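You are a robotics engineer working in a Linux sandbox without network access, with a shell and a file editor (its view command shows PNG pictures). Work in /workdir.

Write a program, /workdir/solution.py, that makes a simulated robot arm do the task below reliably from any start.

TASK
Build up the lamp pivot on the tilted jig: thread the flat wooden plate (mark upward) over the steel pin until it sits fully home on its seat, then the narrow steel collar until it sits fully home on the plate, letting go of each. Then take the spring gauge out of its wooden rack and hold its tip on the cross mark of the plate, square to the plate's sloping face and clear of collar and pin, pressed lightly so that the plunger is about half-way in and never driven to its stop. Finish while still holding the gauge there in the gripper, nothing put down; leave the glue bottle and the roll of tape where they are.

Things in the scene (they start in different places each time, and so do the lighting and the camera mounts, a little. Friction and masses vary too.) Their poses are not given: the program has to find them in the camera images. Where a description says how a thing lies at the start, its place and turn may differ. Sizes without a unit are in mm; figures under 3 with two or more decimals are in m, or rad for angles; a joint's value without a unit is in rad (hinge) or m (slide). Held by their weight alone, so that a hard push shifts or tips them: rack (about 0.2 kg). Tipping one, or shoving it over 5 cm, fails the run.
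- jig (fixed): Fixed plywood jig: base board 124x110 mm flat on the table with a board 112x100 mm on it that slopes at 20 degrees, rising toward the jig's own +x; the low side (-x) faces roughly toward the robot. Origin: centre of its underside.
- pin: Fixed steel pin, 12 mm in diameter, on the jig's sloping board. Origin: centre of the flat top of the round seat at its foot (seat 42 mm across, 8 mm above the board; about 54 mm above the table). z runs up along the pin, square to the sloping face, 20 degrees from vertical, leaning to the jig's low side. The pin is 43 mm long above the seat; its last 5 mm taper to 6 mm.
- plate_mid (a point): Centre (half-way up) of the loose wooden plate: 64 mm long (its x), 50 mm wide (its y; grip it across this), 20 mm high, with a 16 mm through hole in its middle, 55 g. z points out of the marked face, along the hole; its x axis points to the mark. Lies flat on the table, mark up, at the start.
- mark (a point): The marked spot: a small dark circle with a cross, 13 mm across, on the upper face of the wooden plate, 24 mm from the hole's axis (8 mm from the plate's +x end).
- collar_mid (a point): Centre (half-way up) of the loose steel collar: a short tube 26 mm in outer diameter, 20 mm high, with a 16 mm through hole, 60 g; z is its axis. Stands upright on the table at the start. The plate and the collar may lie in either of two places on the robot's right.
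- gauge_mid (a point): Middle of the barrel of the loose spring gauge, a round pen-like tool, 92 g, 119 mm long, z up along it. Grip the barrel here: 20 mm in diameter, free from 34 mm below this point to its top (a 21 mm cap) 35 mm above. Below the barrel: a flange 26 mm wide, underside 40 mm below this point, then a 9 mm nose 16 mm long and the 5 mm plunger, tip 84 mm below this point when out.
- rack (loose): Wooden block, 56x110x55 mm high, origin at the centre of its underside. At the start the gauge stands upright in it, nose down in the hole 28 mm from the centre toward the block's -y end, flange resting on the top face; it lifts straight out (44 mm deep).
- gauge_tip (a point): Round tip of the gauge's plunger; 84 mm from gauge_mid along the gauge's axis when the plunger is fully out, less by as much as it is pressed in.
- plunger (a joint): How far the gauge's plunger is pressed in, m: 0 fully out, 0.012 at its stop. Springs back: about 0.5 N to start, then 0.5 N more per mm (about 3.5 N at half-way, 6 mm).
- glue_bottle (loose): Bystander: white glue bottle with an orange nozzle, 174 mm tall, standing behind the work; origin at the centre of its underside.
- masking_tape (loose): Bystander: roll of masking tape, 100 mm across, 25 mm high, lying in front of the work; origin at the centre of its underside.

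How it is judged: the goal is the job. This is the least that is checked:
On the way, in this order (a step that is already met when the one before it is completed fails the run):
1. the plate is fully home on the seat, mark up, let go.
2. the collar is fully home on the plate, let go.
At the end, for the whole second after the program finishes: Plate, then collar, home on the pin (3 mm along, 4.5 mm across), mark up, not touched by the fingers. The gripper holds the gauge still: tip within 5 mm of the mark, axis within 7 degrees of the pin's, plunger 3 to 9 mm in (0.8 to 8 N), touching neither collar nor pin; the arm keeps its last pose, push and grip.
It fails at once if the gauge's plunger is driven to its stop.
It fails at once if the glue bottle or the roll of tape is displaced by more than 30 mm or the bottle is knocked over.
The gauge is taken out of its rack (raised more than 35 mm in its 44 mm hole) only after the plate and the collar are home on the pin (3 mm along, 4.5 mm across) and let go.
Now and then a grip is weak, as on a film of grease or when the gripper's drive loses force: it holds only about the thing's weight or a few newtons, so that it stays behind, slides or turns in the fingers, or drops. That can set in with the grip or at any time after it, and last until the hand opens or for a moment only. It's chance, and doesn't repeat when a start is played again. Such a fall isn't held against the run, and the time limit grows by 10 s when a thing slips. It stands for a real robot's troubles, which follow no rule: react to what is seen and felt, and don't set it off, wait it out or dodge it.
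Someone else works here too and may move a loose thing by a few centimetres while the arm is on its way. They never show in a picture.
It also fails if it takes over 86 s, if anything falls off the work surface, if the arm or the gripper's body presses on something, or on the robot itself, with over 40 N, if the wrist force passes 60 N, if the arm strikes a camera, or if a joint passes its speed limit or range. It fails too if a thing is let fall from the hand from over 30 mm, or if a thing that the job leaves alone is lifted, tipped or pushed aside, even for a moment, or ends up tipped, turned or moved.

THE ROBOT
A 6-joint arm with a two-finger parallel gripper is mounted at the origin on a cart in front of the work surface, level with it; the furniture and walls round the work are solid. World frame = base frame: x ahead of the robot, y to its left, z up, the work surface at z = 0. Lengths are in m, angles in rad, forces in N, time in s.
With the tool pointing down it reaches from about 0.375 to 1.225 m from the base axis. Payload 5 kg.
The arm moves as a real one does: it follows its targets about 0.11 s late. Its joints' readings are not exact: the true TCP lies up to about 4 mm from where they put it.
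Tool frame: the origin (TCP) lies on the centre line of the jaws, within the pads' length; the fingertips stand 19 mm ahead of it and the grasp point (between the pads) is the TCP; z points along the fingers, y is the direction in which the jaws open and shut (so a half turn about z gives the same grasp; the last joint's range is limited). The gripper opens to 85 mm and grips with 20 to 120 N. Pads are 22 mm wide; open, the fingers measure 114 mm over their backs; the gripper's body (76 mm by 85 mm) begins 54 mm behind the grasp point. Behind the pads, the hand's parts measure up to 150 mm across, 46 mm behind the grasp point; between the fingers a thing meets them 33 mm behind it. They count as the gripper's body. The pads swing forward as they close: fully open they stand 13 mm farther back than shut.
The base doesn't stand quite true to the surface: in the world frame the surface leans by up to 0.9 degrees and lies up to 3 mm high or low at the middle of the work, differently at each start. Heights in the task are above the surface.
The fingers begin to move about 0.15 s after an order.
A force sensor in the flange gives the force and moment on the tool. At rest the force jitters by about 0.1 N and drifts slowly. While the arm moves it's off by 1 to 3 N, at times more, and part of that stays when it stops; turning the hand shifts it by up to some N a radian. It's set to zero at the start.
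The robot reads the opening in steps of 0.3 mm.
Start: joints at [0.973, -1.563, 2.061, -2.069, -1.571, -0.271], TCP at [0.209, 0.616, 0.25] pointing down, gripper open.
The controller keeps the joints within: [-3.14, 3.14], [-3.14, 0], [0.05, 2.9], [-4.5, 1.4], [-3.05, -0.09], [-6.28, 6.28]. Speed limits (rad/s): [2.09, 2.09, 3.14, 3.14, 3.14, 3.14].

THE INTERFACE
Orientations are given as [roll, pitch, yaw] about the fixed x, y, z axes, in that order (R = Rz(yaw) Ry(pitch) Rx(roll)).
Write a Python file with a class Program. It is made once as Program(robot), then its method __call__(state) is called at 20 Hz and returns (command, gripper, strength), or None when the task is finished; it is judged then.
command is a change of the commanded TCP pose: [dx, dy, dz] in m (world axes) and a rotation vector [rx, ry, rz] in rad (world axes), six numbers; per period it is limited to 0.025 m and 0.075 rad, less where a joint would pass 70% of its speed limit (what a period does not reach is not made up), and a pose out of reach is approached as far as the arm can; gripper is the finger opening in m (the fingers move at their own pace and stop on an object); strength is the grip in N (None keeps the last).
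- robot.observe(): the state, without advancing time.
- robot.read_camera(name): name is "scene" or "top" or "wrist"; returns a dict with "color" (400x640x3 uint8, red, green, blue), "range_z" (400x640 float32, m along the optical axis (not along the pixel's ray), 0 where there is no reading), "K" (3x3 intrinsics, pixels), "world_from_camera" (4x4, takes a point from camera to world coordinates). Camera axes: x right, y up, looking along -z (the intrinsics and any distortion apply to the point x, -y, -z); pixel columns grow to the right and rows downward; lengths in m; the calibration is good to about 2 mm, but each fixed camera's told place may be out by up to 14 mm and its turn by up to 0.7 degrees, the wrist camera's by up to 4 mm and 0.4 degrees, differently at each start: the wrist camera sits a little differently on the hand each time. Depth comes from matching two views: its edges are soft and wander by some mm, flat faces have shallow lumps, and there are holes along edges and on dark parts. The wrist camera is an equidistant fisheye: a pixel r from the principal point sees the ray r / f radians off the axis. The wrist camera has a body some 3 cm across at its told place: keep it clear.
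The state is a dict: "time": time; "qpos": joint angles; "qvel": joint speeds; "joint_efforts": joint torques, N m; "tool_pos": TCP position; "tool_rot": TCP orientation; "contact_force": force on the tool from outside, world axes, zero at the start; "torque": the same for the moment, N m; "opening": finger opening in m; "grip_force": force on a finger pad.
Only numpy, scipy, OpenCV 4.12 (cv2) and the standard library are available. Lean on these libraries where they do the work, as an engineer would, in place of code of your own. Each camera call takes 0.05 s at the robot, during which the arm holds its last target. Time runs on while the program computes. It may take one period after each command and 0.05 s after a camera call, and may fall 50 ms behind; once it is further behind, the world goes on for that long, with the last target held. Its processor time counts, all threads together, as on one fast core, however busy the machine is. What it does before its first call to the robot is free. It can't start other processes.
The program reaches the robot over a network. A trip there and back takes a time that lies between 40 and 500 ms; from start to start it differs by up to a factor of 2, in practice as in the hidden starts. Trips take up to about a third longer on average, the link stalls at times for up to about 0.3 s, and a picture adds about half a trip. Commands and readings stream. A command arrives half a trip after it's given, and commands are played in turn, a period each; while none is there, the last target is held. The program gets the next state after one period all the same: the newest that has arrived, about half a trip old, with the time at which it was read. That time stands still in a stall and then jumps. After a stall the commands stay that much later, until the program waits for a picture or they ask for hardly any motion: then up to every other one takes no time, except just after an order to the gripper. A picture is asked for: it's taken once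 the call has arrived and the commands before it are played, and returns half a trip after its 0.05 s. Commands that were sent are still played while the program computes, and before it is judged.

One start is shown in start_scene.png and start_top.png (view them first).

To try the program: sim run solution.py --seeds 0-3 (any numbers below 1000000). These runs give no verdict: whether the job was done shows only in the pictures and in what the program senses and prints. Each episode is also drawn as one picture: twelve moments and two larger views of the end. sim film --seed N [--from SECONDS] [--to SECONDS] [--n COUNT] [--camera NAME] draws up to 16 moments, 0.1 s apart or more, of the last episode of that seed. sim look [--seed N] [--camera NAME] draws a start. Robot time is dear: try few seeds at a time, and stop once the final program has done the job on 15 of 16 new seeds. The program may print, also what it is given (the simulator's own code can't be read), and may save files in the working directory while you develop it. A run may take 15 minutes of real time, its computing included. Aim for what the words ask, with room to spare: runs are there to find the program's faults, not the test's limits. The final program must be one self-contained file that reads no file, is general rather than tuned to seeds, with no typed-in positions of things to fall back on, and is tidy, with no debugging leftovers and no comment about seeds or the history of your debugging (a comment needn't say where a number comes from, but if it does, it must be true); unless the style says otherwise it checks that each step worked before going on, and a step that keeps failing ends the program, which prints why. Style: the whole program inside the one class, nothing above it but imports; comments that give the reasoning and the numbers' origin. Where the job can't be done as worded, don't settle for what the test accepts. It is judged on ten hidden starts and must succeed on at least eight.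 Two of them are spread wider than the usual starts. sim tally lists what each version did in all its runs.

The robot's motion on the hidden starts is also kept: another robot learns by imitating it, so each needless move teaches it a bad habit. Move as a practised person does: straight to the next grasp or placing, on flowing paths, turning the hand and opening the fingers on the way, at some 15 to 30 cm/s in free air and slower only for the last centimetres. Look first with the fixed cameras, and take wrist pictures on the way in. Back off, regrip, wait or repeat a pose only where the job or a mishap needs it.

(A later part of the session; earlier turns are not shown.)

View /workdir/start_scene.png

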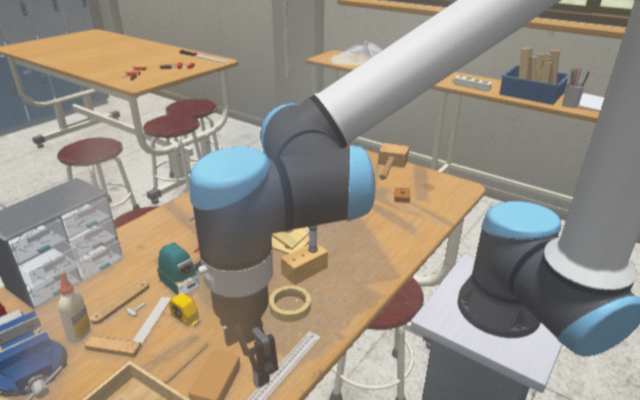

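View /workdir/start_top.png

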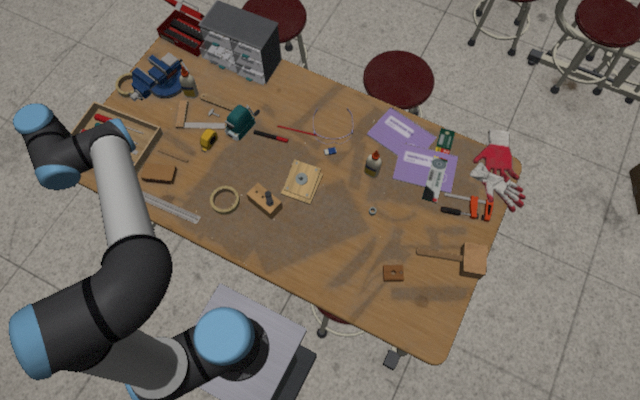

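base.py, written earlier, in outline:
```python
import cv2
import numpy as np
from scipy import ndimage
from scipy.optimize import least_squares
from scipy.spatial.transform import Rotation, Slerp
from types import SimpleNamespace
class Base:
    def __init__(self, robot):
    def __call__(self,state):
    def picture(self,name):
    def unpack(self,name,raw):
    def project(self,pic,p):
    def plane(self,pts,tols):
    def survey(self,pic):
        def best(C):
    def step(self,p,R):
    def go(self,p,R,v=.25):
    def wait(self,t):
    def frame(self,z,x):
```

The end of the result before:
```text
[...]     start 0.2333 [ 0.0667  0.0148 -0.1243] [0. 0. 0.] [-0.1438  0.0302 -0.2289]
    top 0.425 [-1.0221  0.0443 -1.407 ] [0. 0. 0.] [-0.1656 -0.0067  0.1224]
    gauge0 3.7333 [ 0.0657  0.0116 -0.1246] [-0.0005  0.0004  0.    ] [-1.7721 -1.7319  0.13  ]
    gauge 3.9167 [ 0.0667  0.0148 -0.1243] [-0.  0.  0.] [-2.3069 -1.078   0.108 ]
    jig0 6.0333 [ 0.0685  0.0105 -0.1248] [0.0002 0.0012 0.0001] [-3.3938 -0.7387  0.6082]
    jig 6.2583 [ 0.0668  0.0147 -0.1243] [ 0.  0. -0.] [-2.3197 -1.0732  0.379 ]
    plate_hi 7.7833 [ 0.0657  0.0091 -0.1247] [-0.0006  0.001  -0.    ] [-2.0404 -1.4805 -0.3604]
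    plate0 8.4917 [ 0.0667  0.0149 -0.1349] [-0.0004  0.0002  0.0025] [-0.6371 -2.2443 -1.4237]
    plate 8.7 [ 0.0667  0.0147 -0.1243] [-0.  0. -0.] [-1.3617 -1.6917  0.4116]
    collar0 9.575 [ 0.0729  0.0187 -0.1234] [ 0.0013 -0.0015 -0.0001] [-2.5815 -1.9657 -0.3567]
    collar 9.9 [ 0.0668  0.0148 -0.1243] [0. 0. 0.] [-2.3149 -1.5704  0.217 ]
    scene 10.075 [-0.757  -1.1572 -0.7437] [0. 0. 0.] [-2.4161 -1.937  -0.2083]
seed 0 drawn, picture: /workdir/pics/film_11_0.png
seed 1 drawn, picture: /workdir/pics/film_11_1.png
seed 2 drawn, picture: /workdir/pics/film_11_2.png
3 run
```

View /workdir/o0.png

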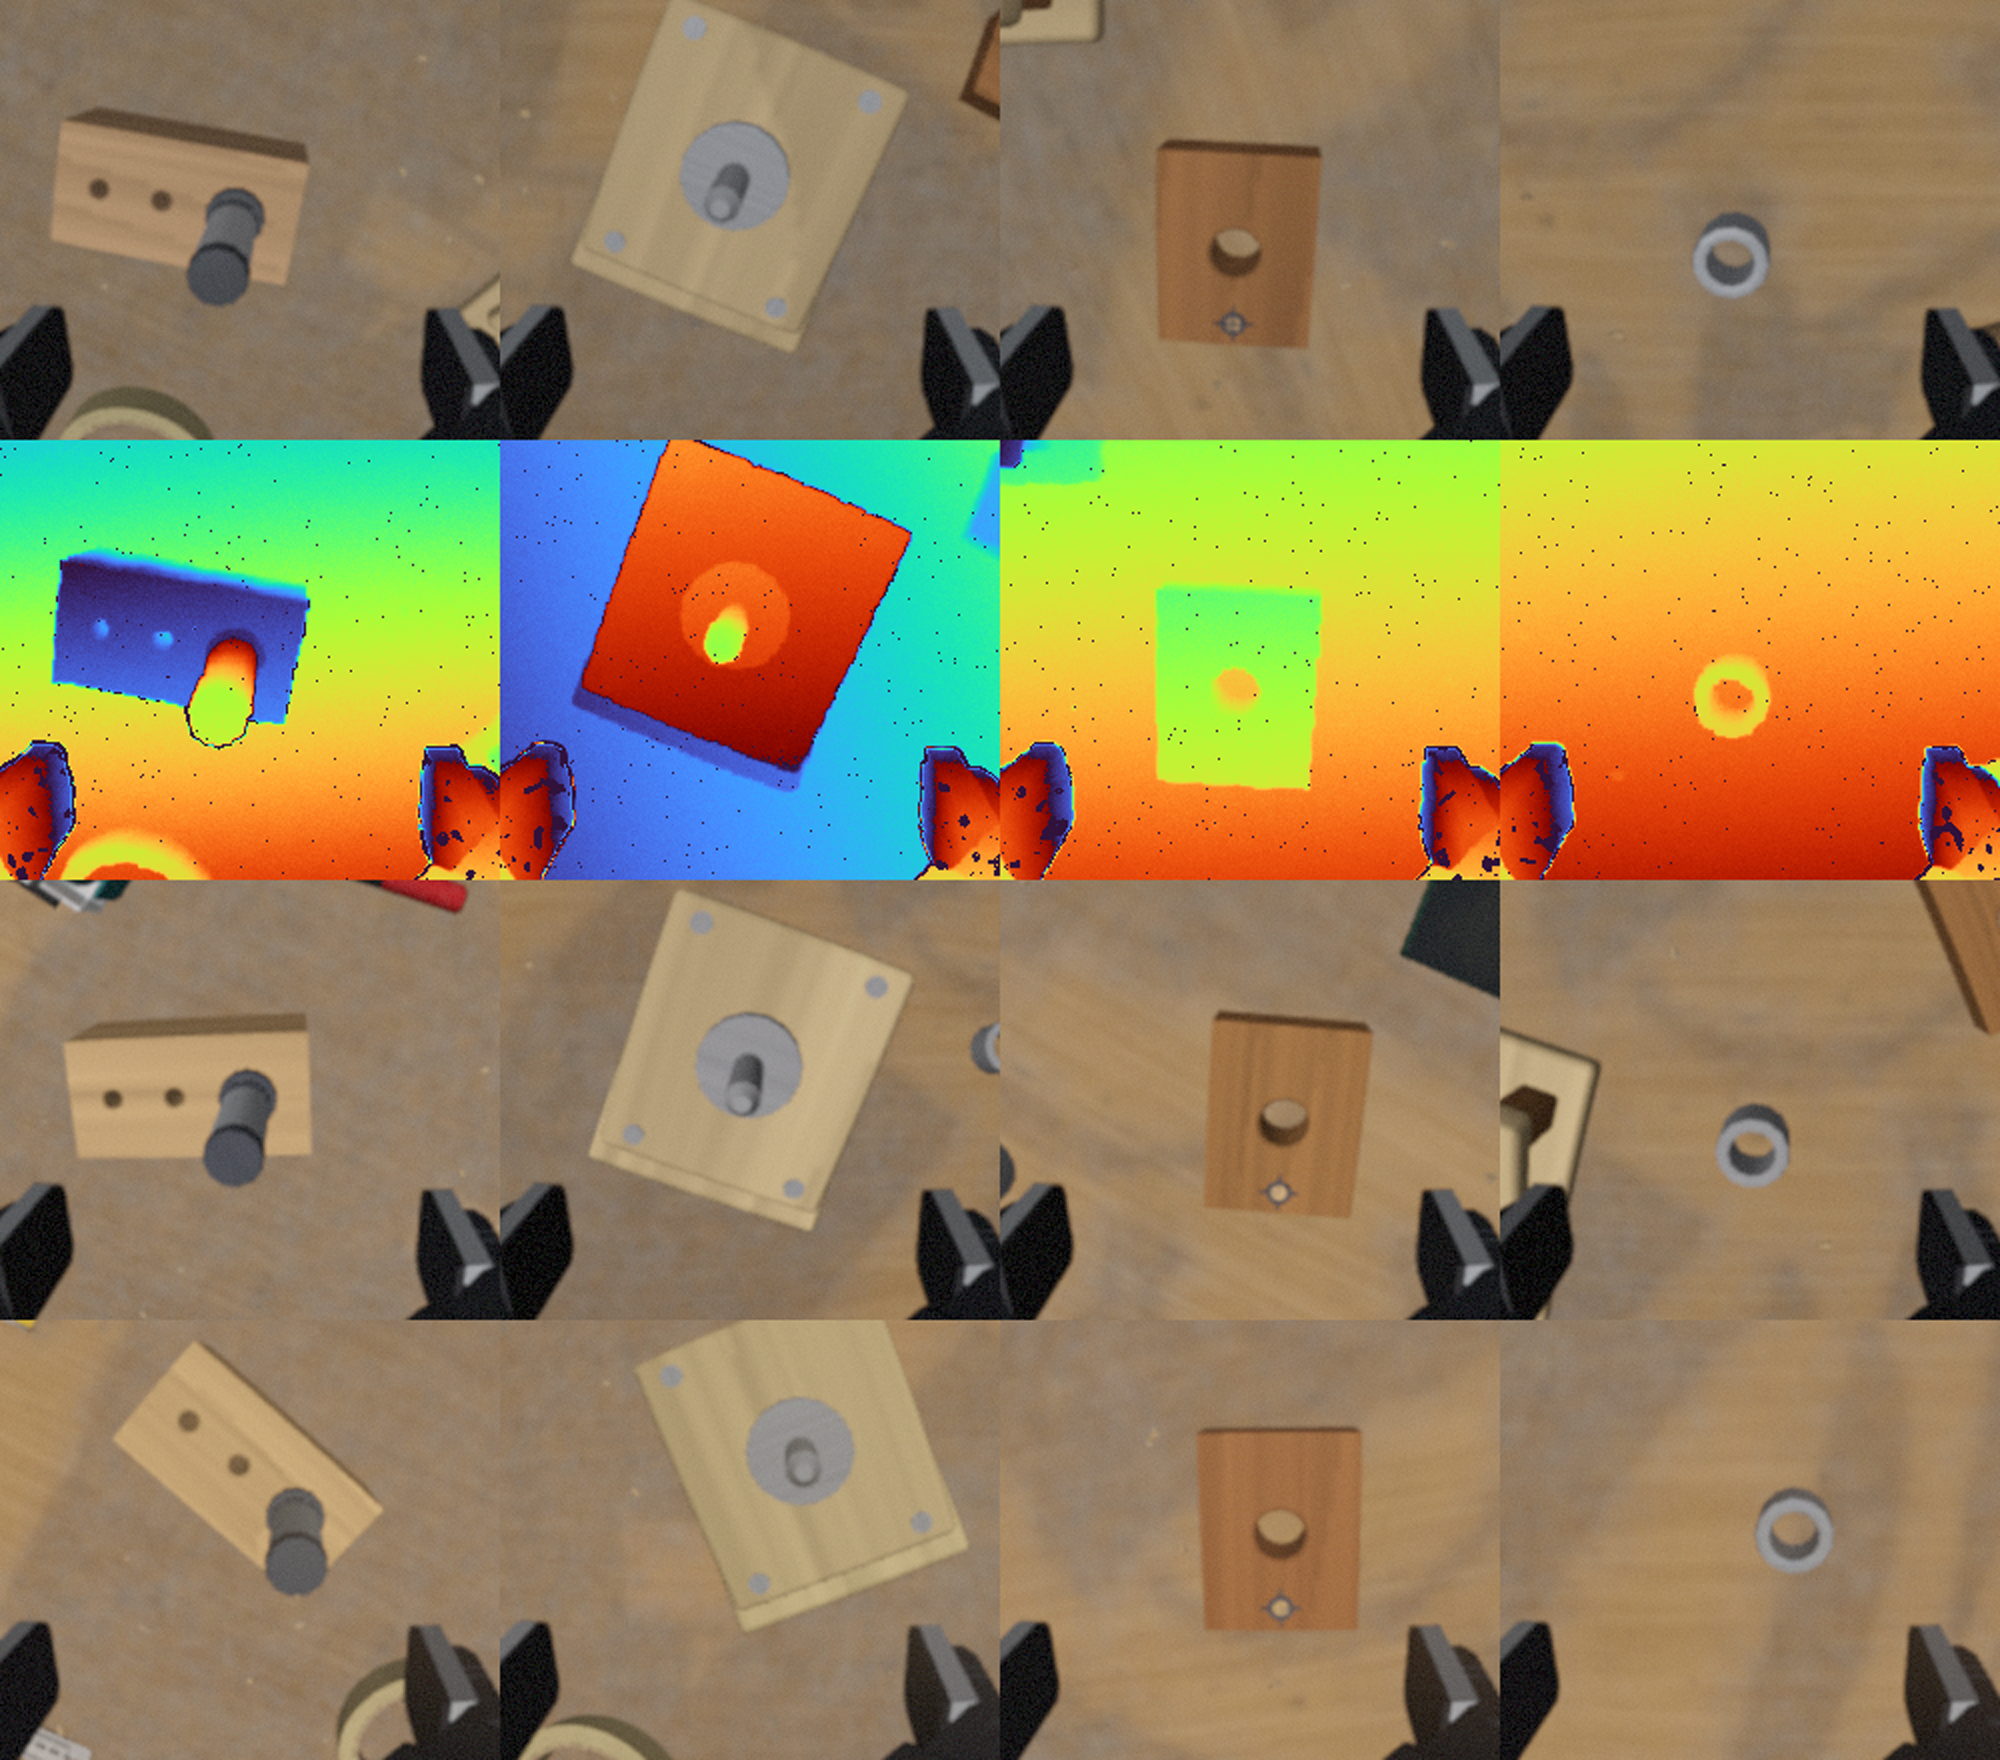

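```bash
cd /workdir; cat > t1.py <<'E'
from base import *
import glob,pickle,time
np.set_printoptions(precision=4,suppress=True,linewidth=200)
b=Base(None)
ims=[]
for f in sorted(glob.glob('d/look_*')):
  print(f)
  for t,r,st,p,R in pickle.load(open(f,'rb')):
    if t in('start','top','scene'):continue
    pic=b.unpack('wrist',r);P=pic.xyz
    near=pic.valid&(np.hypot(P[...,0]-p[0],P[...,1]-p[1])<.13)
    c,n,s=b.plane(P[near&(abs(P[...,2])<.015)],(.004,.002,.002));h=(P-c)@n
    warm=(pic.rgb[...,0]-pic.rgb[...,2])/(pic.rgb[...,0]+pic.rgb[...,2]+1)
    if t[:3]=='jig':
        c2,n2,s=b.plane(P[near&(h>.02)&(h<.075)&(warm>.1)&(np.hypot(P[...,0]-p[0]-.06,P[...,1]-p[1])<.05)],(.004,.002,.002));h2=(P-c2)@n2
        m=near&(h2>.038)&(h2<.05)&(h>.08)&(h<.11);ex=(n2,np.degrees(np.arccos(n2@n)),np.percentile(h2[m],90));h=h2
    else:
        H={'gau':.13,'pla':.02,'col':.02}[t[:3]]
        m=near&(abs(h-H)<.003)&(np.hypot(P[...,0]-p[0],P[...,1]-p[1])<.06);ex=np.median(h[m])
    print(t,n,'z',round(c[2]-(p-c)[:2]@n[:2],4),'sd',h[near&(abs(h)<.003)].std().round(5),P[m].mean(0),ex)
    if t in('jig','plate','collar0'): ims.append(cv2.applyColorMap(np.clip(((h+.005)%.01)*25500,0,255).astype('u1'),cv2.COLORMAP_TURBO)[60:330,150:450])
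    if t=='collar0': ims.append(r['color'][60:330,150:450,::-1])
cv2.imwrite('o0.png',cv2.resize(np.vstack([np.hstack(ims[i*4:i*4+4]) for i in range(3)]),None,fx=1.6,fy=1.6))
E
python3 t1.py
```

View /workdir/o0.png

```text
d/look_5691.pkl
gauge0 [ 0.0114 -0.0159  0.9998] z 0.0058 sd 0.00074 [0.5313 0.21   0.1359] 0.12993101237478638
gauge [ 0.0113 -0.0157  0.9998] z 0.0058 sd 0.00074 [0.5316 0.2099 0.136 ] 0.1300204883967438
jig0 [ 0.0075 -0.02    0.9998] z 0.003 sd 0.00093 [0.5433 0.0064 0.0925] (array([-0.3094,  0.1098,  0.9446]), np.float64(19.977993051142704), np.float64(0.04950475548901828))
jig [ 0.0072 -0.0202  0.9998] z 0.003 sd 0.00091 [0.5438 0.0061 0.0928] (array([-0.3093,  0.1097,  0.9446]), np.float64(19.956495104541006), np.float64(0.04940784594758402))
plate_hi [ 0.0105 -0.0152  0.9998] z 0.0028 sd 0.00072 [ 0.6134 -0.1485  0.0229] 0.01993012447769953
plate0 [ 0.0105 -0.0149  0.9998] z 0.0028 sd 0.00067 [ 0.6145 -0.1484  0.0229] 0.019989926295563416
plate [ 0.0105 -0.0148  0.9998] z 0.0029 sd 0.00067 [ 0.6146 -0.1485  0.023 ] 0.01999338923787896
collar0 [ 0.0049 -0.0208  0.9998] z 0.0018 sd 0.00067 [ 0.5639 -0.28    0.0213] 0.019483234874664808
collar [ 0.0048 -0.0209  0.9998] z 0.0018 sd 0.00067 [ 0.5637 -0.2801  0.0214] 0.019582213011833924
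d/look_5747.pkl
gauge0 [ 0.0032 -0.0101  0.9999] z 0.0025 sd 0.00076 [0.5763 0.2698 0.1322] 0.12969300900215808
gauge [ 0.0032 -0.01    0.9999] z 0.0025 sd 0.00076 [0.5764 0.2695 0.1322] 0.12977760719426853
jig0 [ 0.0008 -0.0157  0.9999] z -0.0026 sd 0.00094 [ 0.5455 -0.0768  0.0868] (array([-0.3219,  0.0962,  0.9419]), np.float64(19.95051387580554), np.float64(0.04946470572083871))
jig [ 0.0009 -0.016   0.9999] z -0.0026 sd 0.00093 [ 0.5456 -0.076   0.0869] (array([-0.3216,  0.0963,  0.942 ]), np.float64(19.94677774176829), np.float64(0.0496172365870798))
plate_hi [-0.0007 -0.0143  0.9999] z -0.0032 sd 0.00073 [ 0.6544 -0.296   0.0165] 0.01988147979808634
plate0 [-0.0011 -0.0142  0.9999] z -0.0033 sd 0.00068 [ 0.6552 -0.296   0.0165] 0.019937849727422692
plate [-0.0011 -0.0142  0.9999] z -0.0033 sd 0.00068 [ 0.6555 -0.2961  0.0166] 0.019936664417393862
collar0 [ 0.001  -0.0138  0.9999] z -0.0027 sd 0.00067 [ 0.5721 -0.2069  0.0167] 0.019546235540633405
collar [ 0.001  -0.0136  0.9999] z -0.0027 sd 0.00068 [ 0.572  -0.2069  0.0168] 0.019606222380122995
d/look_5807.pkl
gauge0 [ 0.0226 -0.0011  0.9997] z 0.0019 sd 0.00074 [0.5111 0.2966 0.1313] 0.1296502625662463
gauge [ 0.0224 -0.0012  0.9997] z 0.0019 sd 0.00074 [0.5113 0.2967 0.1313] 0.12957124304309678
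jig0 [ 0.0205 -0.0069  0.9998] z 0.0013 sd 0.00098 [0.5721 0.0561 0.0896] (array([-0.3013, -0.1273,  0.945 ]), np.float64(20.04111844814504), np.float64(0.049554383908609646))
jig [ 0.0206 -0.0069  0.9998] z 0.0013 sd 0.00098 [0.5712 0.0567 0.09  ] (array([-0.301 , -0.1271,  0.9451]), np.float64(20.021830565248994), np.float64(0.04939640123411596))
plate_hi [ 0.0183 -0.0075  0.9998] z 0.0007 sd 0.00071 [ 0.6438 -0.2103  0.0202] 0.019897687882730365
plate0 [ 0.0181 -0.0074  0.9998] z 0.0005 sd 0.00067 [ 0.6452 -0.2113  0.02  ] 0.01989483868621651
plate [ 0.018  -0.0074  0.9998] z 0.0005 sd 0.00067 [ 0.6457 -0.2113  0.0201] 0.019904478580985853
collar0 [ 0.0177 -0.008   0.9998] z 0.0028 sd 0.00066 [ 0.4479 -0.1893  0.0219] 0.019484684233297085
collar [ 0.0174 -0.0079  0.9998] z 0.0028 sd 0.00066 [ 0.4478 -0.1895  0.0219] 0.01954674533699239
```

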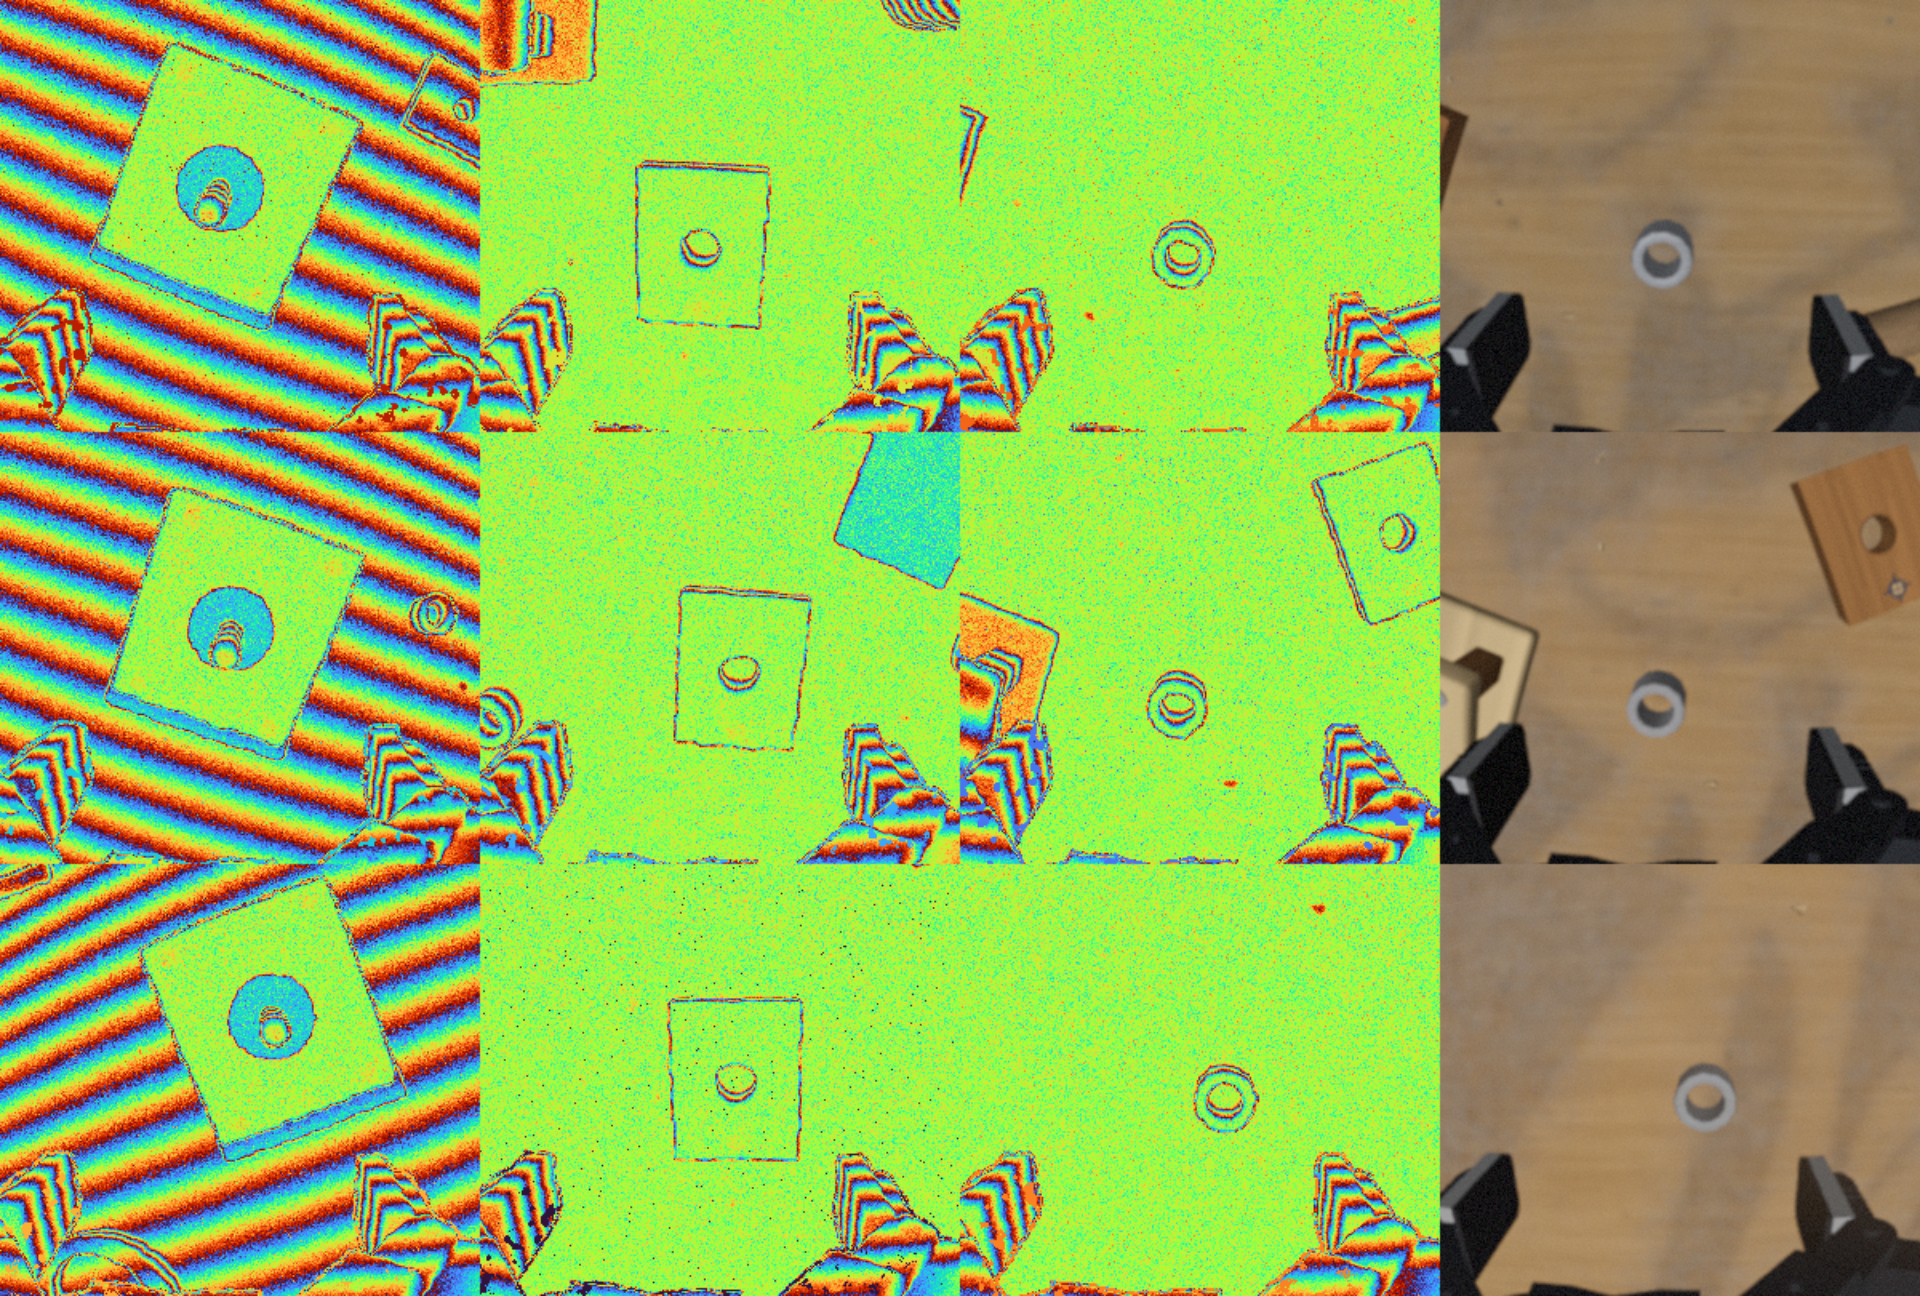

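```bash
cd /workdir; cat > solution.py <<'E'
from itertools import product
from types import SimpleNamespace

import cv2
import numpy as np
from scipy import ndimage
from scipy.optimize import least_squares
from scipy.spatial.transform import Rotation


class Program:
    """Thread plate and collar onto the pin, then press the gauge on the plate's mark.

    The top camera finds everything to a centimetre or two. The wrist camera does the rest, by
    fitting solid models to its depth and colour edges. A held part and its target are measured
    in the same picture, so the errors of the camera mount and of the joints (4 mm each, against
    2 mm of play round the pin) cancel, and so does any slip in the fingers.

    The job is a generator that yields one command per period. Poses are 4x4 matrices, units are
    m, rad, N and s. Sizes come from the task description unless a comment says otherwise.
    """

    class Mishap(Exception):
        """A step went wrong in a way that a fresh look and another try may mend."""

    class Failure(Exception):
        """The job cannot go on."""

    PERIOD = 0.05
    UP = np.array([0.0, 0.0, 1.0])
    TRIES = 6             # a try takes some 10 s, so more would not fit in the time limit

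    SPEED = 0.28          # in free air
    ACCELERATION = 0.8    # under a tenth of g: adds little to the load on a grip
    TURN_RATE = 1.15      # with the base turning too, the wrist stays under its 2.2 rad/s cap
    MAX_TILT = np.radians(48)    # of the hand from upright: its body still clears the table
    MAX_SKEW = np.radians(55)    # of a held part from the fingers: the body still clears the jig
    BUMP = 10.0           # a force that means contact; motion alone fakes 1 to 3 N

    # Solids in their own frames: boxes (centre, half sizes), rods along z (bottom, top, radius
    # at the bottom, radius at the top) and a bore along z. The length of the gauge's cap and the
    # pads' thickness and length are estimates from wrist pictures.
    SOLIDS = {
        "plate": SimpleNamespace(boxes=[((0, 0, 0), (0.032, 0.025, 0.010))], rods=[],
                                 bore=0.008, radius=0.042),
        "collar": SimpleNamespace(boxes=[], rods=[(-0.010, 0.010, 0.013, 0.013)],
                                  bore=0.008, radius=0.017),
        "gauge": SimpleNamespace(boxes=[], bore=0, radius=0.085, rods=[
            (0.030, 0.035, 0.0105, 0.0105), (-0.034, 0.030, 0.010, 0.010),
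            (-0.040, -0.034, 0.013, 0.013), (-0.056, -0.040, 0.0045, 0.0045),
            (-0.083, -0.056, 0.0025, 0.0025)]),
        "pin": SimpleNamespace(boxes=[], bore=0, radius=0.044, rods=[
            (-0.008, 0, 0.021, 0.021), (0, 0.038, 0.006, 0.006), (0.038, 0.043, 0.006, 0.003)]),
        "pads": SimpleNamespace(rods=[], bore=0, radius=0.062, boxes=[
            ((0, side * 0.0462, -0.0128), (0.011, 0.0035, 0.0188)) for side in (-1, 1)]),
    }
    PIN_LENGTH = 0.043
    HOME = {"plate": 0.010, "collar": 0.030}    # height of the part's centre over the seat
    MARK = np.array([0.024, 0.0, 0.010])        # in the plate's frame
    TIP = np.array([0.0, 0.0, -0.084])          # in the gauge's frame, plunger out
    PRESS = 0.006                               # half the plunger's travel

    # How far ahead of the TCP a part's centre is gripped. The fingertips then stop 4 mm short of
    # the underside of plate and collar, and the gauge's cap stops 3 mm short of the palm.
    GRIP_DEPTH = {"plate": 0.010, "collar": 0.013, "gauge": 0.005}
    # Light on plate and collar, so that a jam on the pin slides them in the fingers rather than
    # loading the wrist; firmer on the gauge, whose tip has a long lever.
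    STRENGTH = {"plate": 25.0, "collar": 25.0, "gauge": 45.0}

    def __init__(self, robot):
        cv2.setNumThreads(1)
        self.robot = robot
        self.state = None
        self.hand = None          # commanded TCP pose
        self.opening = 0.085
        self.strength = None
        self.rays = {}            # per camera, each pixel's ray at unit depth
        self.mount = None         # told pose of the wrist camera on the hand
        self.mount_error = np.zeros(3)
        self.guesses = {}         # rough poses from the top camera, likeliest first
        self.scenery = None       # points on everything tall enough to be in the way
        self.pin = None
        self.seen = {}            # last measured pose of each part
        self.free_spot = None     # where the plate lay: room to set a part down
        self.held = None          # name, width and in-hand pose of the part in the fingers
        self.strayed = {}         # where a part was when it got away
        self.script = self.run()

    def __call__(self, state):
        self.state = state
        return next(self.script, None)

    # ------------------------------------------------------------------ the job

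    def run(self):
        self.hand = self.measured_hand()
        try:
            self.survey(self.picture("top"))
            self.calibrate()
            for name, step in (("plate", self.thread), ("collar", self.thread),
                               ("gauge", self.press)):
                yield from self.persist(name, step)
            print("Done: plate and collar are home and the gauge is held on the mark.")
        except self.Failure as why:
            print(f"Stopped: {why}.")

    def persist(self, name, step):
        """Fetch a part and do its step, carrying on after a mishap from how things then lie."""
        for _ in range(self.TRIES):
            try:
                if not self.held:
                    view, part = yield from self.seek(name)
                    if self.is_home(name, part):    # it fell down the pin by itself
                        return
                    yield from self.pick(name, view, part)
                yield from step(name)
                return
            except self.Mishap as why:
                print(f"{self.state['time']:.1f} s: {why}.")
        raise self.Failure(f"the {name} went wrong {self.TRIES} times")

    def seek(self, name):
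        """Bring the wrist camera over a part; return the picture and the part's pose."""
        for station, near, radius in self.stations(name):
            yield from self.travel(station, leave=0.002 * self.UP * (name in self.strayed),
                                   avoid=True)
            view = self.picture("wrist")
            part = self.find(view, name, near, radius)
            if part is not None:
                return view, part
        raise self.Failure(f"the {name} is nowhere to be seen")

    def stations(self, name):
        """Yield (hand pose, place, radius) for one look after another, likeliest first."""
        if name not in self.strayed:
            # Stop just short of the likely grasp: the later the picture, the less can change.
            guess = self.guesses[name][0]
            grasp, self.opening = self.plan_grasp(name, guess, self.scenery_without(guess))
            yield self.shifted(grasp, self.hover(name) * self.UP), guess[:3, 3], 0.10
        # From 0.2 m up the view is some 0.35 m long, and centred 2 cm behind the TCP.
        place = self.strayed.get(name, self.guesses[name][0][:3, 3])
        upright = self.frame(-self.UP, self.hand[:3, 0])
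        ahead = 0.18 * upright[:, 0]
        others = [guess[:3, 3] for guess in self.guesses[name][1:] if name not in self.seen]
        for spot in [place, *others, place - ahead, place + ahead, place]:
            xy = spot[:2] * max(1, 0.42 / np.linalg.norm(spot[:2]))    # stay within reach
            yield self.pose(upright, [*xy, 0.20]), np.array([*spot[:2], 0.03]), 0.35

    @staticmethod
    def hover(name):
        """Distance from a grasp at which the fingertips are 25 to 35 mm short of the part."""
        return 0.075 if name == "gauge" else 0.050

    def pick(self, name, view, part):
        """Grip a part that has just been seen."""
        for _ in range(self.TRIES):
            grasp, self.opening = self.plan_grasp(name, part, self.neighbours(view, name, part),
                                                  view.table)
            back = -grasp[:3, 2] * self.hover(name)
            distance, turn = self.gap(self.shifted(grasp, back), self.hand)
            if distance < 0.05 and turn < 0.5:
                break
            # Seen from too far off to trust to a millimetre, and it may still be rolling.
            yield from self.travel(self.shifted(grasp, back), arrive=0.1 * back, avoid=True)
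            self.strayed[name] = part[:3, 3]
            view = self.picture("wrist")
            part = self.find(view, name, part[:3, 3], 0.12)
            if part is None:
                raise self.Mishap(f"the {name} is no longer where it was seen")
        else:
            raise self.Mishap(f"the {name} does not lie still")
        if self.free_spot is None:
            self.free_spot = part[:3, 3] - self.height(view.table, part[:3, 3]) * self.UP
        if name == "gauge":
            self.scenery = self.scenery_without(self.guesses[name][0])
        self.strayed[name] = part[:3, 3]

        if not (yield from self.travel(grasp, arrive=back * (1 - 0.025 / self.hover(name)),
                                       slow=(0.02, 0.08), limit=self.BUMP)):
            yield from self.travel(self.shifted(self.hand, back))
            raise self.Mishap(f"the fingers met something on the way to the {name}")
        expected = self.width(name, np.linalg.inv(grasp) @ part)
        width = yield from self.close(self.STRENGTH[name])
        if abs(width - expected) > 0.004:
            yield from self.release(max(width, expected))
            yield from self.travel(self.shifted(self.hand, back))
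            raise self.Mishap(f"the fingers shut to {1000 * width:.0f} mm, not on the {name}")
        in_hand = np.linalg.inv(grasp) @ part
        if name == "collar" and in_hand[2, 2] > 0:    # either end of the collar may be its top
            in_hand = in_hand @ np.diag([1, -1, -1, 1])
        self.held = SimpleNamespace(name=name, width=width, pose=in_hand)

        if name == "gauge" and part[2, 2] > 0.9:
            yield from self.draw_gauge(part[:3, 2])
        elif self.off_pin(part)[0] < 0.01:    # stuck part of the way down the pin
            rise = self.PIN_LENGTH + 0.015 - self.off_pin(part)[1]
            yield from self.travel(self.shifted(self.hand, max(rise, 0.005) * self.pin[:3, 2]))

    def draw_gauge(self, axis):
        """Lift the gauge out of its 44 mm hole, and see that it came before moving sideways:
        a nose left in the hole would drag the rack over."""
        grasp, gripped = self.hand, self.held.pose
        yield from self.travel(self.shifted(grasp, 0.062 * axis))
        self.measure_held(self.picture("wrist"))
        slip = self.held.pose[2, 3] - gripped[2, 3]
        if slip > 0.004:
            # It still hangs over its hole: lower it back, to 3 mm short, for a fresh grip.
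            yield from self.travel(self.shifted(grasp, (slip + 0.003) * axis), slow=(0.06, 0.06),
                                   limit=self.BUMP)
            yield from self.release(self.held.width)
            yield from self.travel(self.shifted(grasp, self.hover("gauge") * axis))
            raise self.Mishap("the gauge slid in the fingers and was put back")

    def thread(self, name):
        """Carry the held part to the pin, slide it home, let go and check it."""
        # Look from 25 mm above the pin's top, and far enough short of it that the camera, which
        # sits on the hand's +x side, sees the pin past the part.
        short = 0.050 if name == "plate" else 0.025
        leave = 0.012 * self.UP
        for _ in range(self.TRIES):
            yield from self.ensure_usable_grip()
            above = self.plan_over_pin(self.pin[:3, 3], self.PIN_LENGTH + 0.035, self.HOME[name])
            aside = self.frame(self.pin[:3, 2], above[:3, 0])[:, 0]
            yield from self.travel(self.shifted(above, -short * aside), leave=leave, avoid=True)
            view = self.picture("wrist")
            self.measure_held(view)
            found = self.find_pin(view)
            goal = self.aligned(self.pin[:3, 3], self.HOME[name])
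            if found and self.gap(goal, self.hand)[1] < 0.2:
                break
            short, leave = short + 0.015 * (not found), None
        else:
            raise self.Failure(f"the {name} and the pin cannot be lined up in the wrist camera")

        # The arm is stiff, so stop 0.5 mm short of home rather than press; with a slanted grip,
        # short enough for the fingertips to clear the board or the plate by 1.5 mm.
        axis = self.pin[:3, 2]
        floor = -0.008 if name == "plate" else 0.020
        lowest = self.local(self.pin, self.fingertips(goal, self.held.width))[:, 2].min()
        goal = self.shifted(goal, max(0.0005, floor + 0.0015 - lowest) * axis)
        stroke = self.PIN_LENGTH + 0.016 - self.HOME[name]    # straight from 6 mm over the pin
        if not (yield from self.travel(goal, arrive=stroke * axis, slow=(stroke, 0.05),
                                       limit=self.BUMP, confirm=True)):
            yield from self.travel(self.shifted(goal, (stroke + 0.01) * axis))
            raise self.Mishap(f"the {name} caught on the pin")

        placed = self.hand @ self.held.pose
        self.strayed[name] = placed[:3, 3]
        yield from self.release(self.held.width)
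        yield from self.travel(self.shifted(self.hand, (stroke + 0.005) * axis))
        part = self.track(self.picture("wrist"), name, placed)
        if part is None or not self.is_home(name, part):
            raise self.Mishap(f"the {name} is not seen to be home")
        self.seen[name] = part

    def press(self, name):
        """Carry the gauge to the mark and push its plunger half-way in."""
        leave = 0.002 * self.UP
        for _ in range(self.TRIES):
            yield from self.ensure_usable_grip()
            # Look with the tip 35 mm over the mark, which is 12 mm higher than the pin's top.
            above = self.plan_over_pin(self.mark(), 0.035 - self.TIP[2], -self.TIP[2])
            yield from self.travel(above, leave=leave, arrive=0.002 * self.pin[:3, 2], avoid=True)
            self.measure_gauge()
            goal = self.aligned(self.mark(), -self.TIP[2] - self.PRESS)
            if self.gap(goal, self.hand)[1] < 0.1:
                break
            leave = None

        # The spring gives 3.5 N half-way and 6.5 N at the stop. Force is reported up to half a
        # second late, which at 12 mm/s is no more than the 6 mm of travel that is left.
        axis = self.pin[:3, 2]
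        unloaded = self.state["contact_force"] @ axis
        yield from self.travel(goal, arrive=0.028 * axis, slow=(0.012, 0.012), limit=5.0)
        for _ in range(3 * self.TRIES):
            yield from self.settle()
            aside, depth, lean = self.measure_gauge()
            force = self.state["contact_force"] @ axis - unloaded
            if aside < 0.0025 and abs(depth - self.PRESS) < 0.0012 and lean < np.radians(4):
                print(f"Tip {1000 * aside:.1f} mm from the mark, {np.degrees(lean):.1f} deg off "
                      f"square, plunger {1000 * depth:.1f} mm in, {force:.1f} N.")
                return
            goal = self.aligned(self.mark(), -self.TIP[2] - self.PRESS)
            if aside > 0.005 or lean > np.radians(7):
                break
            yield from self.travel(goal, slow=(0.012, 0.012), limit=5.0)
        yield from self.travel(self.shifted(self.hand, 0.04 * axis))
        raise self.Mishap("the gauge did not stay on the mark")

    def ensure_usable_grip(self):
        """If the part sits too askew in the fingers, set it down as near upright as the hand can
        tilt. Each such round gains a quarter turn, so two right a plate that fell face down."""
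        name, in_hand = self.held.name, self.held.pose
        axis = in_hand[:3, 2]
        if -axis[2] > np.cos(self.MAX_SKEW):
            return
        side = self.unit(np.cross(axis, [0, 1, 0]))
        side *= -np.sign(side[2])
        top = side if -side[2] > np.cos(self.MAX_SKEW) else -axis    # in the tool frame
        lying = self.frame(top, [0, 1, 0]).T
        rest = -(self.outline(name, self.UP)[0] @ (lying @ in_hand[:3, :3]).T)[:, 2].min()
        options = []
        for spin in np.radians(np.arange(0, 360, 15)):
            rotation = self.rotation(spin * self.UP) @ lying
            goal = self.pose(rotation, self.free_spot + (rest + 0.002) * self.UP
                             - rotation @ in_hand[:3, 3])
            options.append((self.awkwardness(goal), goal, self.held.width + 0.02))
        goal, _ = self.roomiest(options, self.scenery, 0.025)
        yield from self.travel(goal, leave=0.04 * self.UP, arrive=0.03 * self.UP,
                               slow=(0.015, 0.03), avoid=True)
        self.strayed[name] = self.free_spot
        yield from self.release(self.held.width)
        yield from self.travel(self.shifted(goal, -0.06 * goal[:3, 2]))
        raise self.Mishap(f"the {name} was set down for a better grip")

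    def mark(self):
        return self.world(self.seen["plate"], self.MARK)

    def off_pin(self, part):
        """A part's distance from the pin's axis, and its height over the seat."""
        x, y, z = self.local(self.pin, part[:3, 3])
        return np.hypot(x, y), z

    def is_home(self, name, part):
        if name not in self.HOME:
            return False
        across, along = self.off_pin(part)
        return (across < 0.004 and abs(along - self.HOME[name]) < 0.0025
                and part[:3, 2] @ self.pin[:3, 2] > np.cos(np.radians(8)))

    # ------------------------------------------------------------------ choosing hand poses

    def plan_grasp(self, name, part, obstacles, table=None):
        """Return the best hand pose and opening for gripping a part, however it lies.

        The jaws always close square to the part's axis. The fingers point along that axis if
        they can; on a fallen part they slant toward it as far as the hand may tilt.
        """
        options = []
        spins = range(0, 360, 90 if name == "plate" else 15)
        ends = (1, -1) if name == "collar" else (1,)
        # Count a round part's spins from the level direction if it lies, else from the hand's.
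        lies = abs(part[2, 2]) < 0.8
        zero = part[:3, 0] if name == "plate" else self.UP if lies else self.hand[:3, 0]
        angles = list(product(spins, (0, 25, -25, 45, -45, 50, -50, 90, -90, 135, -135)))
        turns = Rotation.from_euler("ZY", angles, degrees=True).as_matrix()
        for end, ((_, slant), turn) in product(ends, zip(angles, turns)):
            if slant and part[2, 2] > 0.98:
                continue
            rotation = self.frame(-end * part[:3, 2], zero) @ turn
            if -rotation[2, 2] < np.cos(self.MAX_TILT):
                continue
            grasp = self.pose(rotation, part[:3, 3] - self.GRIP_DEPTH[name] * rotation[:, 2])
            width = self.width(name, np.linalg.inv(grasp) @ part)
            if table is not None:    # keep the fingertips 2.5 mm off the table
                lowest = self.height(table, self.fingertips(grasp, width)).min()
                grasp = self.shifted(grasp, max(0, 0.0025 - lowest) * self.UP)
            # Prefer little slant, level jaws and the plate's width to its length.
            cost = (self.awkwardness(grasp) + abs(slant) / 15 + 4 * abs(rotation[2, 1])
                    + 4 * (width > 0.06))
            # 14 mm to spare on either side, or 5 mm in a tight place.
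            options.append((cost, grasp, min(width + 0.028, 0.085)))
            options.append((cost + 0.5, grasp, width + 0.010))
        return self.roomiest(options, obstacles, 0.008 if table is not None else 0.015)

    def plan_over_pin(self, point, height, final_height):
        """Hand pose that holds the part square to the jig, its centre `height` over `point`,
        turned about the pin's direction so that the hand has room at `final_height` too."""
        axis, options = self.pin[:3, 2], []
        for spin in np.radians(np.arange(-180, 180, 10)):
            goal = self.aligned(point, final_height, spin)
            cost = self.awkwardness(goal)
            if self.held.name == "plate":
                # The mark overhangs the seat by 3 mm. On the low side the gauge's push could tip
                # the plate; within 70 degrees of uphill the parts' weight holds it down well.
                uphill = (goal @ self.held.pose)[:3, 0] @ self.pin[:3, 0]
                cost += 10 * max(0, np.cos(np.radians(70)) - uphill)
                # With the camera leading, the place for the picture lies on the way.
                cost -= 0.6 * goal[:3, 0] @ self.unit(point - self.free_spot)
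            options.append((cost, goal, self.held.width + 0.016))
        off_jig = np.linalg.norm(self.scenery[:, :2] - self.pin[:2, 3], axis=1) > 0.075
        goal, _ = self.roomiest(options, self.scenery[off_jig], 0.02)
        return self.shifted(goal, (height - final_height) * axis)

    def aligned(self, point, height, spin=0.0):
        """The hand pose nearest the present one that lays the held part's axis along the pin's,
        its centre `height` over `point`; then turned by `spin` about that axis."""
        axis = self.pin[:3, 2]
        swing = Rotation.align_vectors(axis, (self.hand @ self.held.pose)[:3, 2])[0].as_matrix()
        rotation = self.rotation(spin * axis) @ swing @ self.hand[:3, :3]
        return self.pose(rotation, point + height * axis - rotation @ self.held.pose[:3, 3])

    def awkwardness(self, goal):
        """Cost of a hand pose: the turn to it, tilt beyond the jig's, and winding up the wrist."""
        turn = Rotation.from_matrix(goal[:3, :3] @ self.hand[:3, :3].T).as_rotvec()
        tilt = np.arccos(np.clip(-goal[2, 2], -1, 1))
        last_joint = self.state["qpos"][5] - turn[2]
        return (np.linalg.norm(turn) + 2 * max(0, tilt - 0.45) + 30 * max(0, tilt - self.MAX_TILT)
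                + 10 * max(0, abs(last_joint) - 4.8))

    def roomiest(self, options, obstacles, margin):
        """The cheapest of (cost, hand pose, opening), where lack of room costs 1 per 1.5 mm."""
        best = (np.inf, None, None)
        for cost, hand, opening in sorted(options, key=lambda option: option[0]):
            if cost >= best[0]:
                break
            room = self.hand_distance(self.local(hand, obstacles), opening).min(initial=margin)
            cost += (margin - room) / 0.0015
            if cost < best[0]:
                best = (cost, hand, opening)
        if best[1] is None:
            raise self.Failure("a part lies so that the hand cannot get at it")
        return best[1:]

    def scenery_without(self, part):
        """The scenery less a part that stands in it: what is within 35 mm and above its foot."""
        offset = self.scenery - part[:3, 3]
        return self.scenery[(np.hypot(*offset.T[:2]) > 0.035) | (offset[:, 2] < -0.030)]

    def neighbours(self, view, name, part):
        """Points to keep the hand off: all that the wrist camera sees round a part, and the tall
        scenery (the bottle), which may be out of its view."""
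        points = view.xyz[view.solid][::7]
        points = points[(np.linalg.norm(points - part[:3, 3], axis=1) < 0.2)
                        & (self.height(view.table, points) > 0.004)]
        points = points[self.distance(name, self.local(part, points)) > 0.004]
        tall = self.scenery[self.scenery[:, 2] > 0.07]
        if name == "gauge":
            tall = tall[np.linalg.norm(tall - self.guesses[name][0][:3, 3], axis=1) > 0.07]
        return np.vstack([points, tall])

    @staticmethod
    def width(name, in_hand):
        """A part's size between the jaws."""
        if name == "plate":
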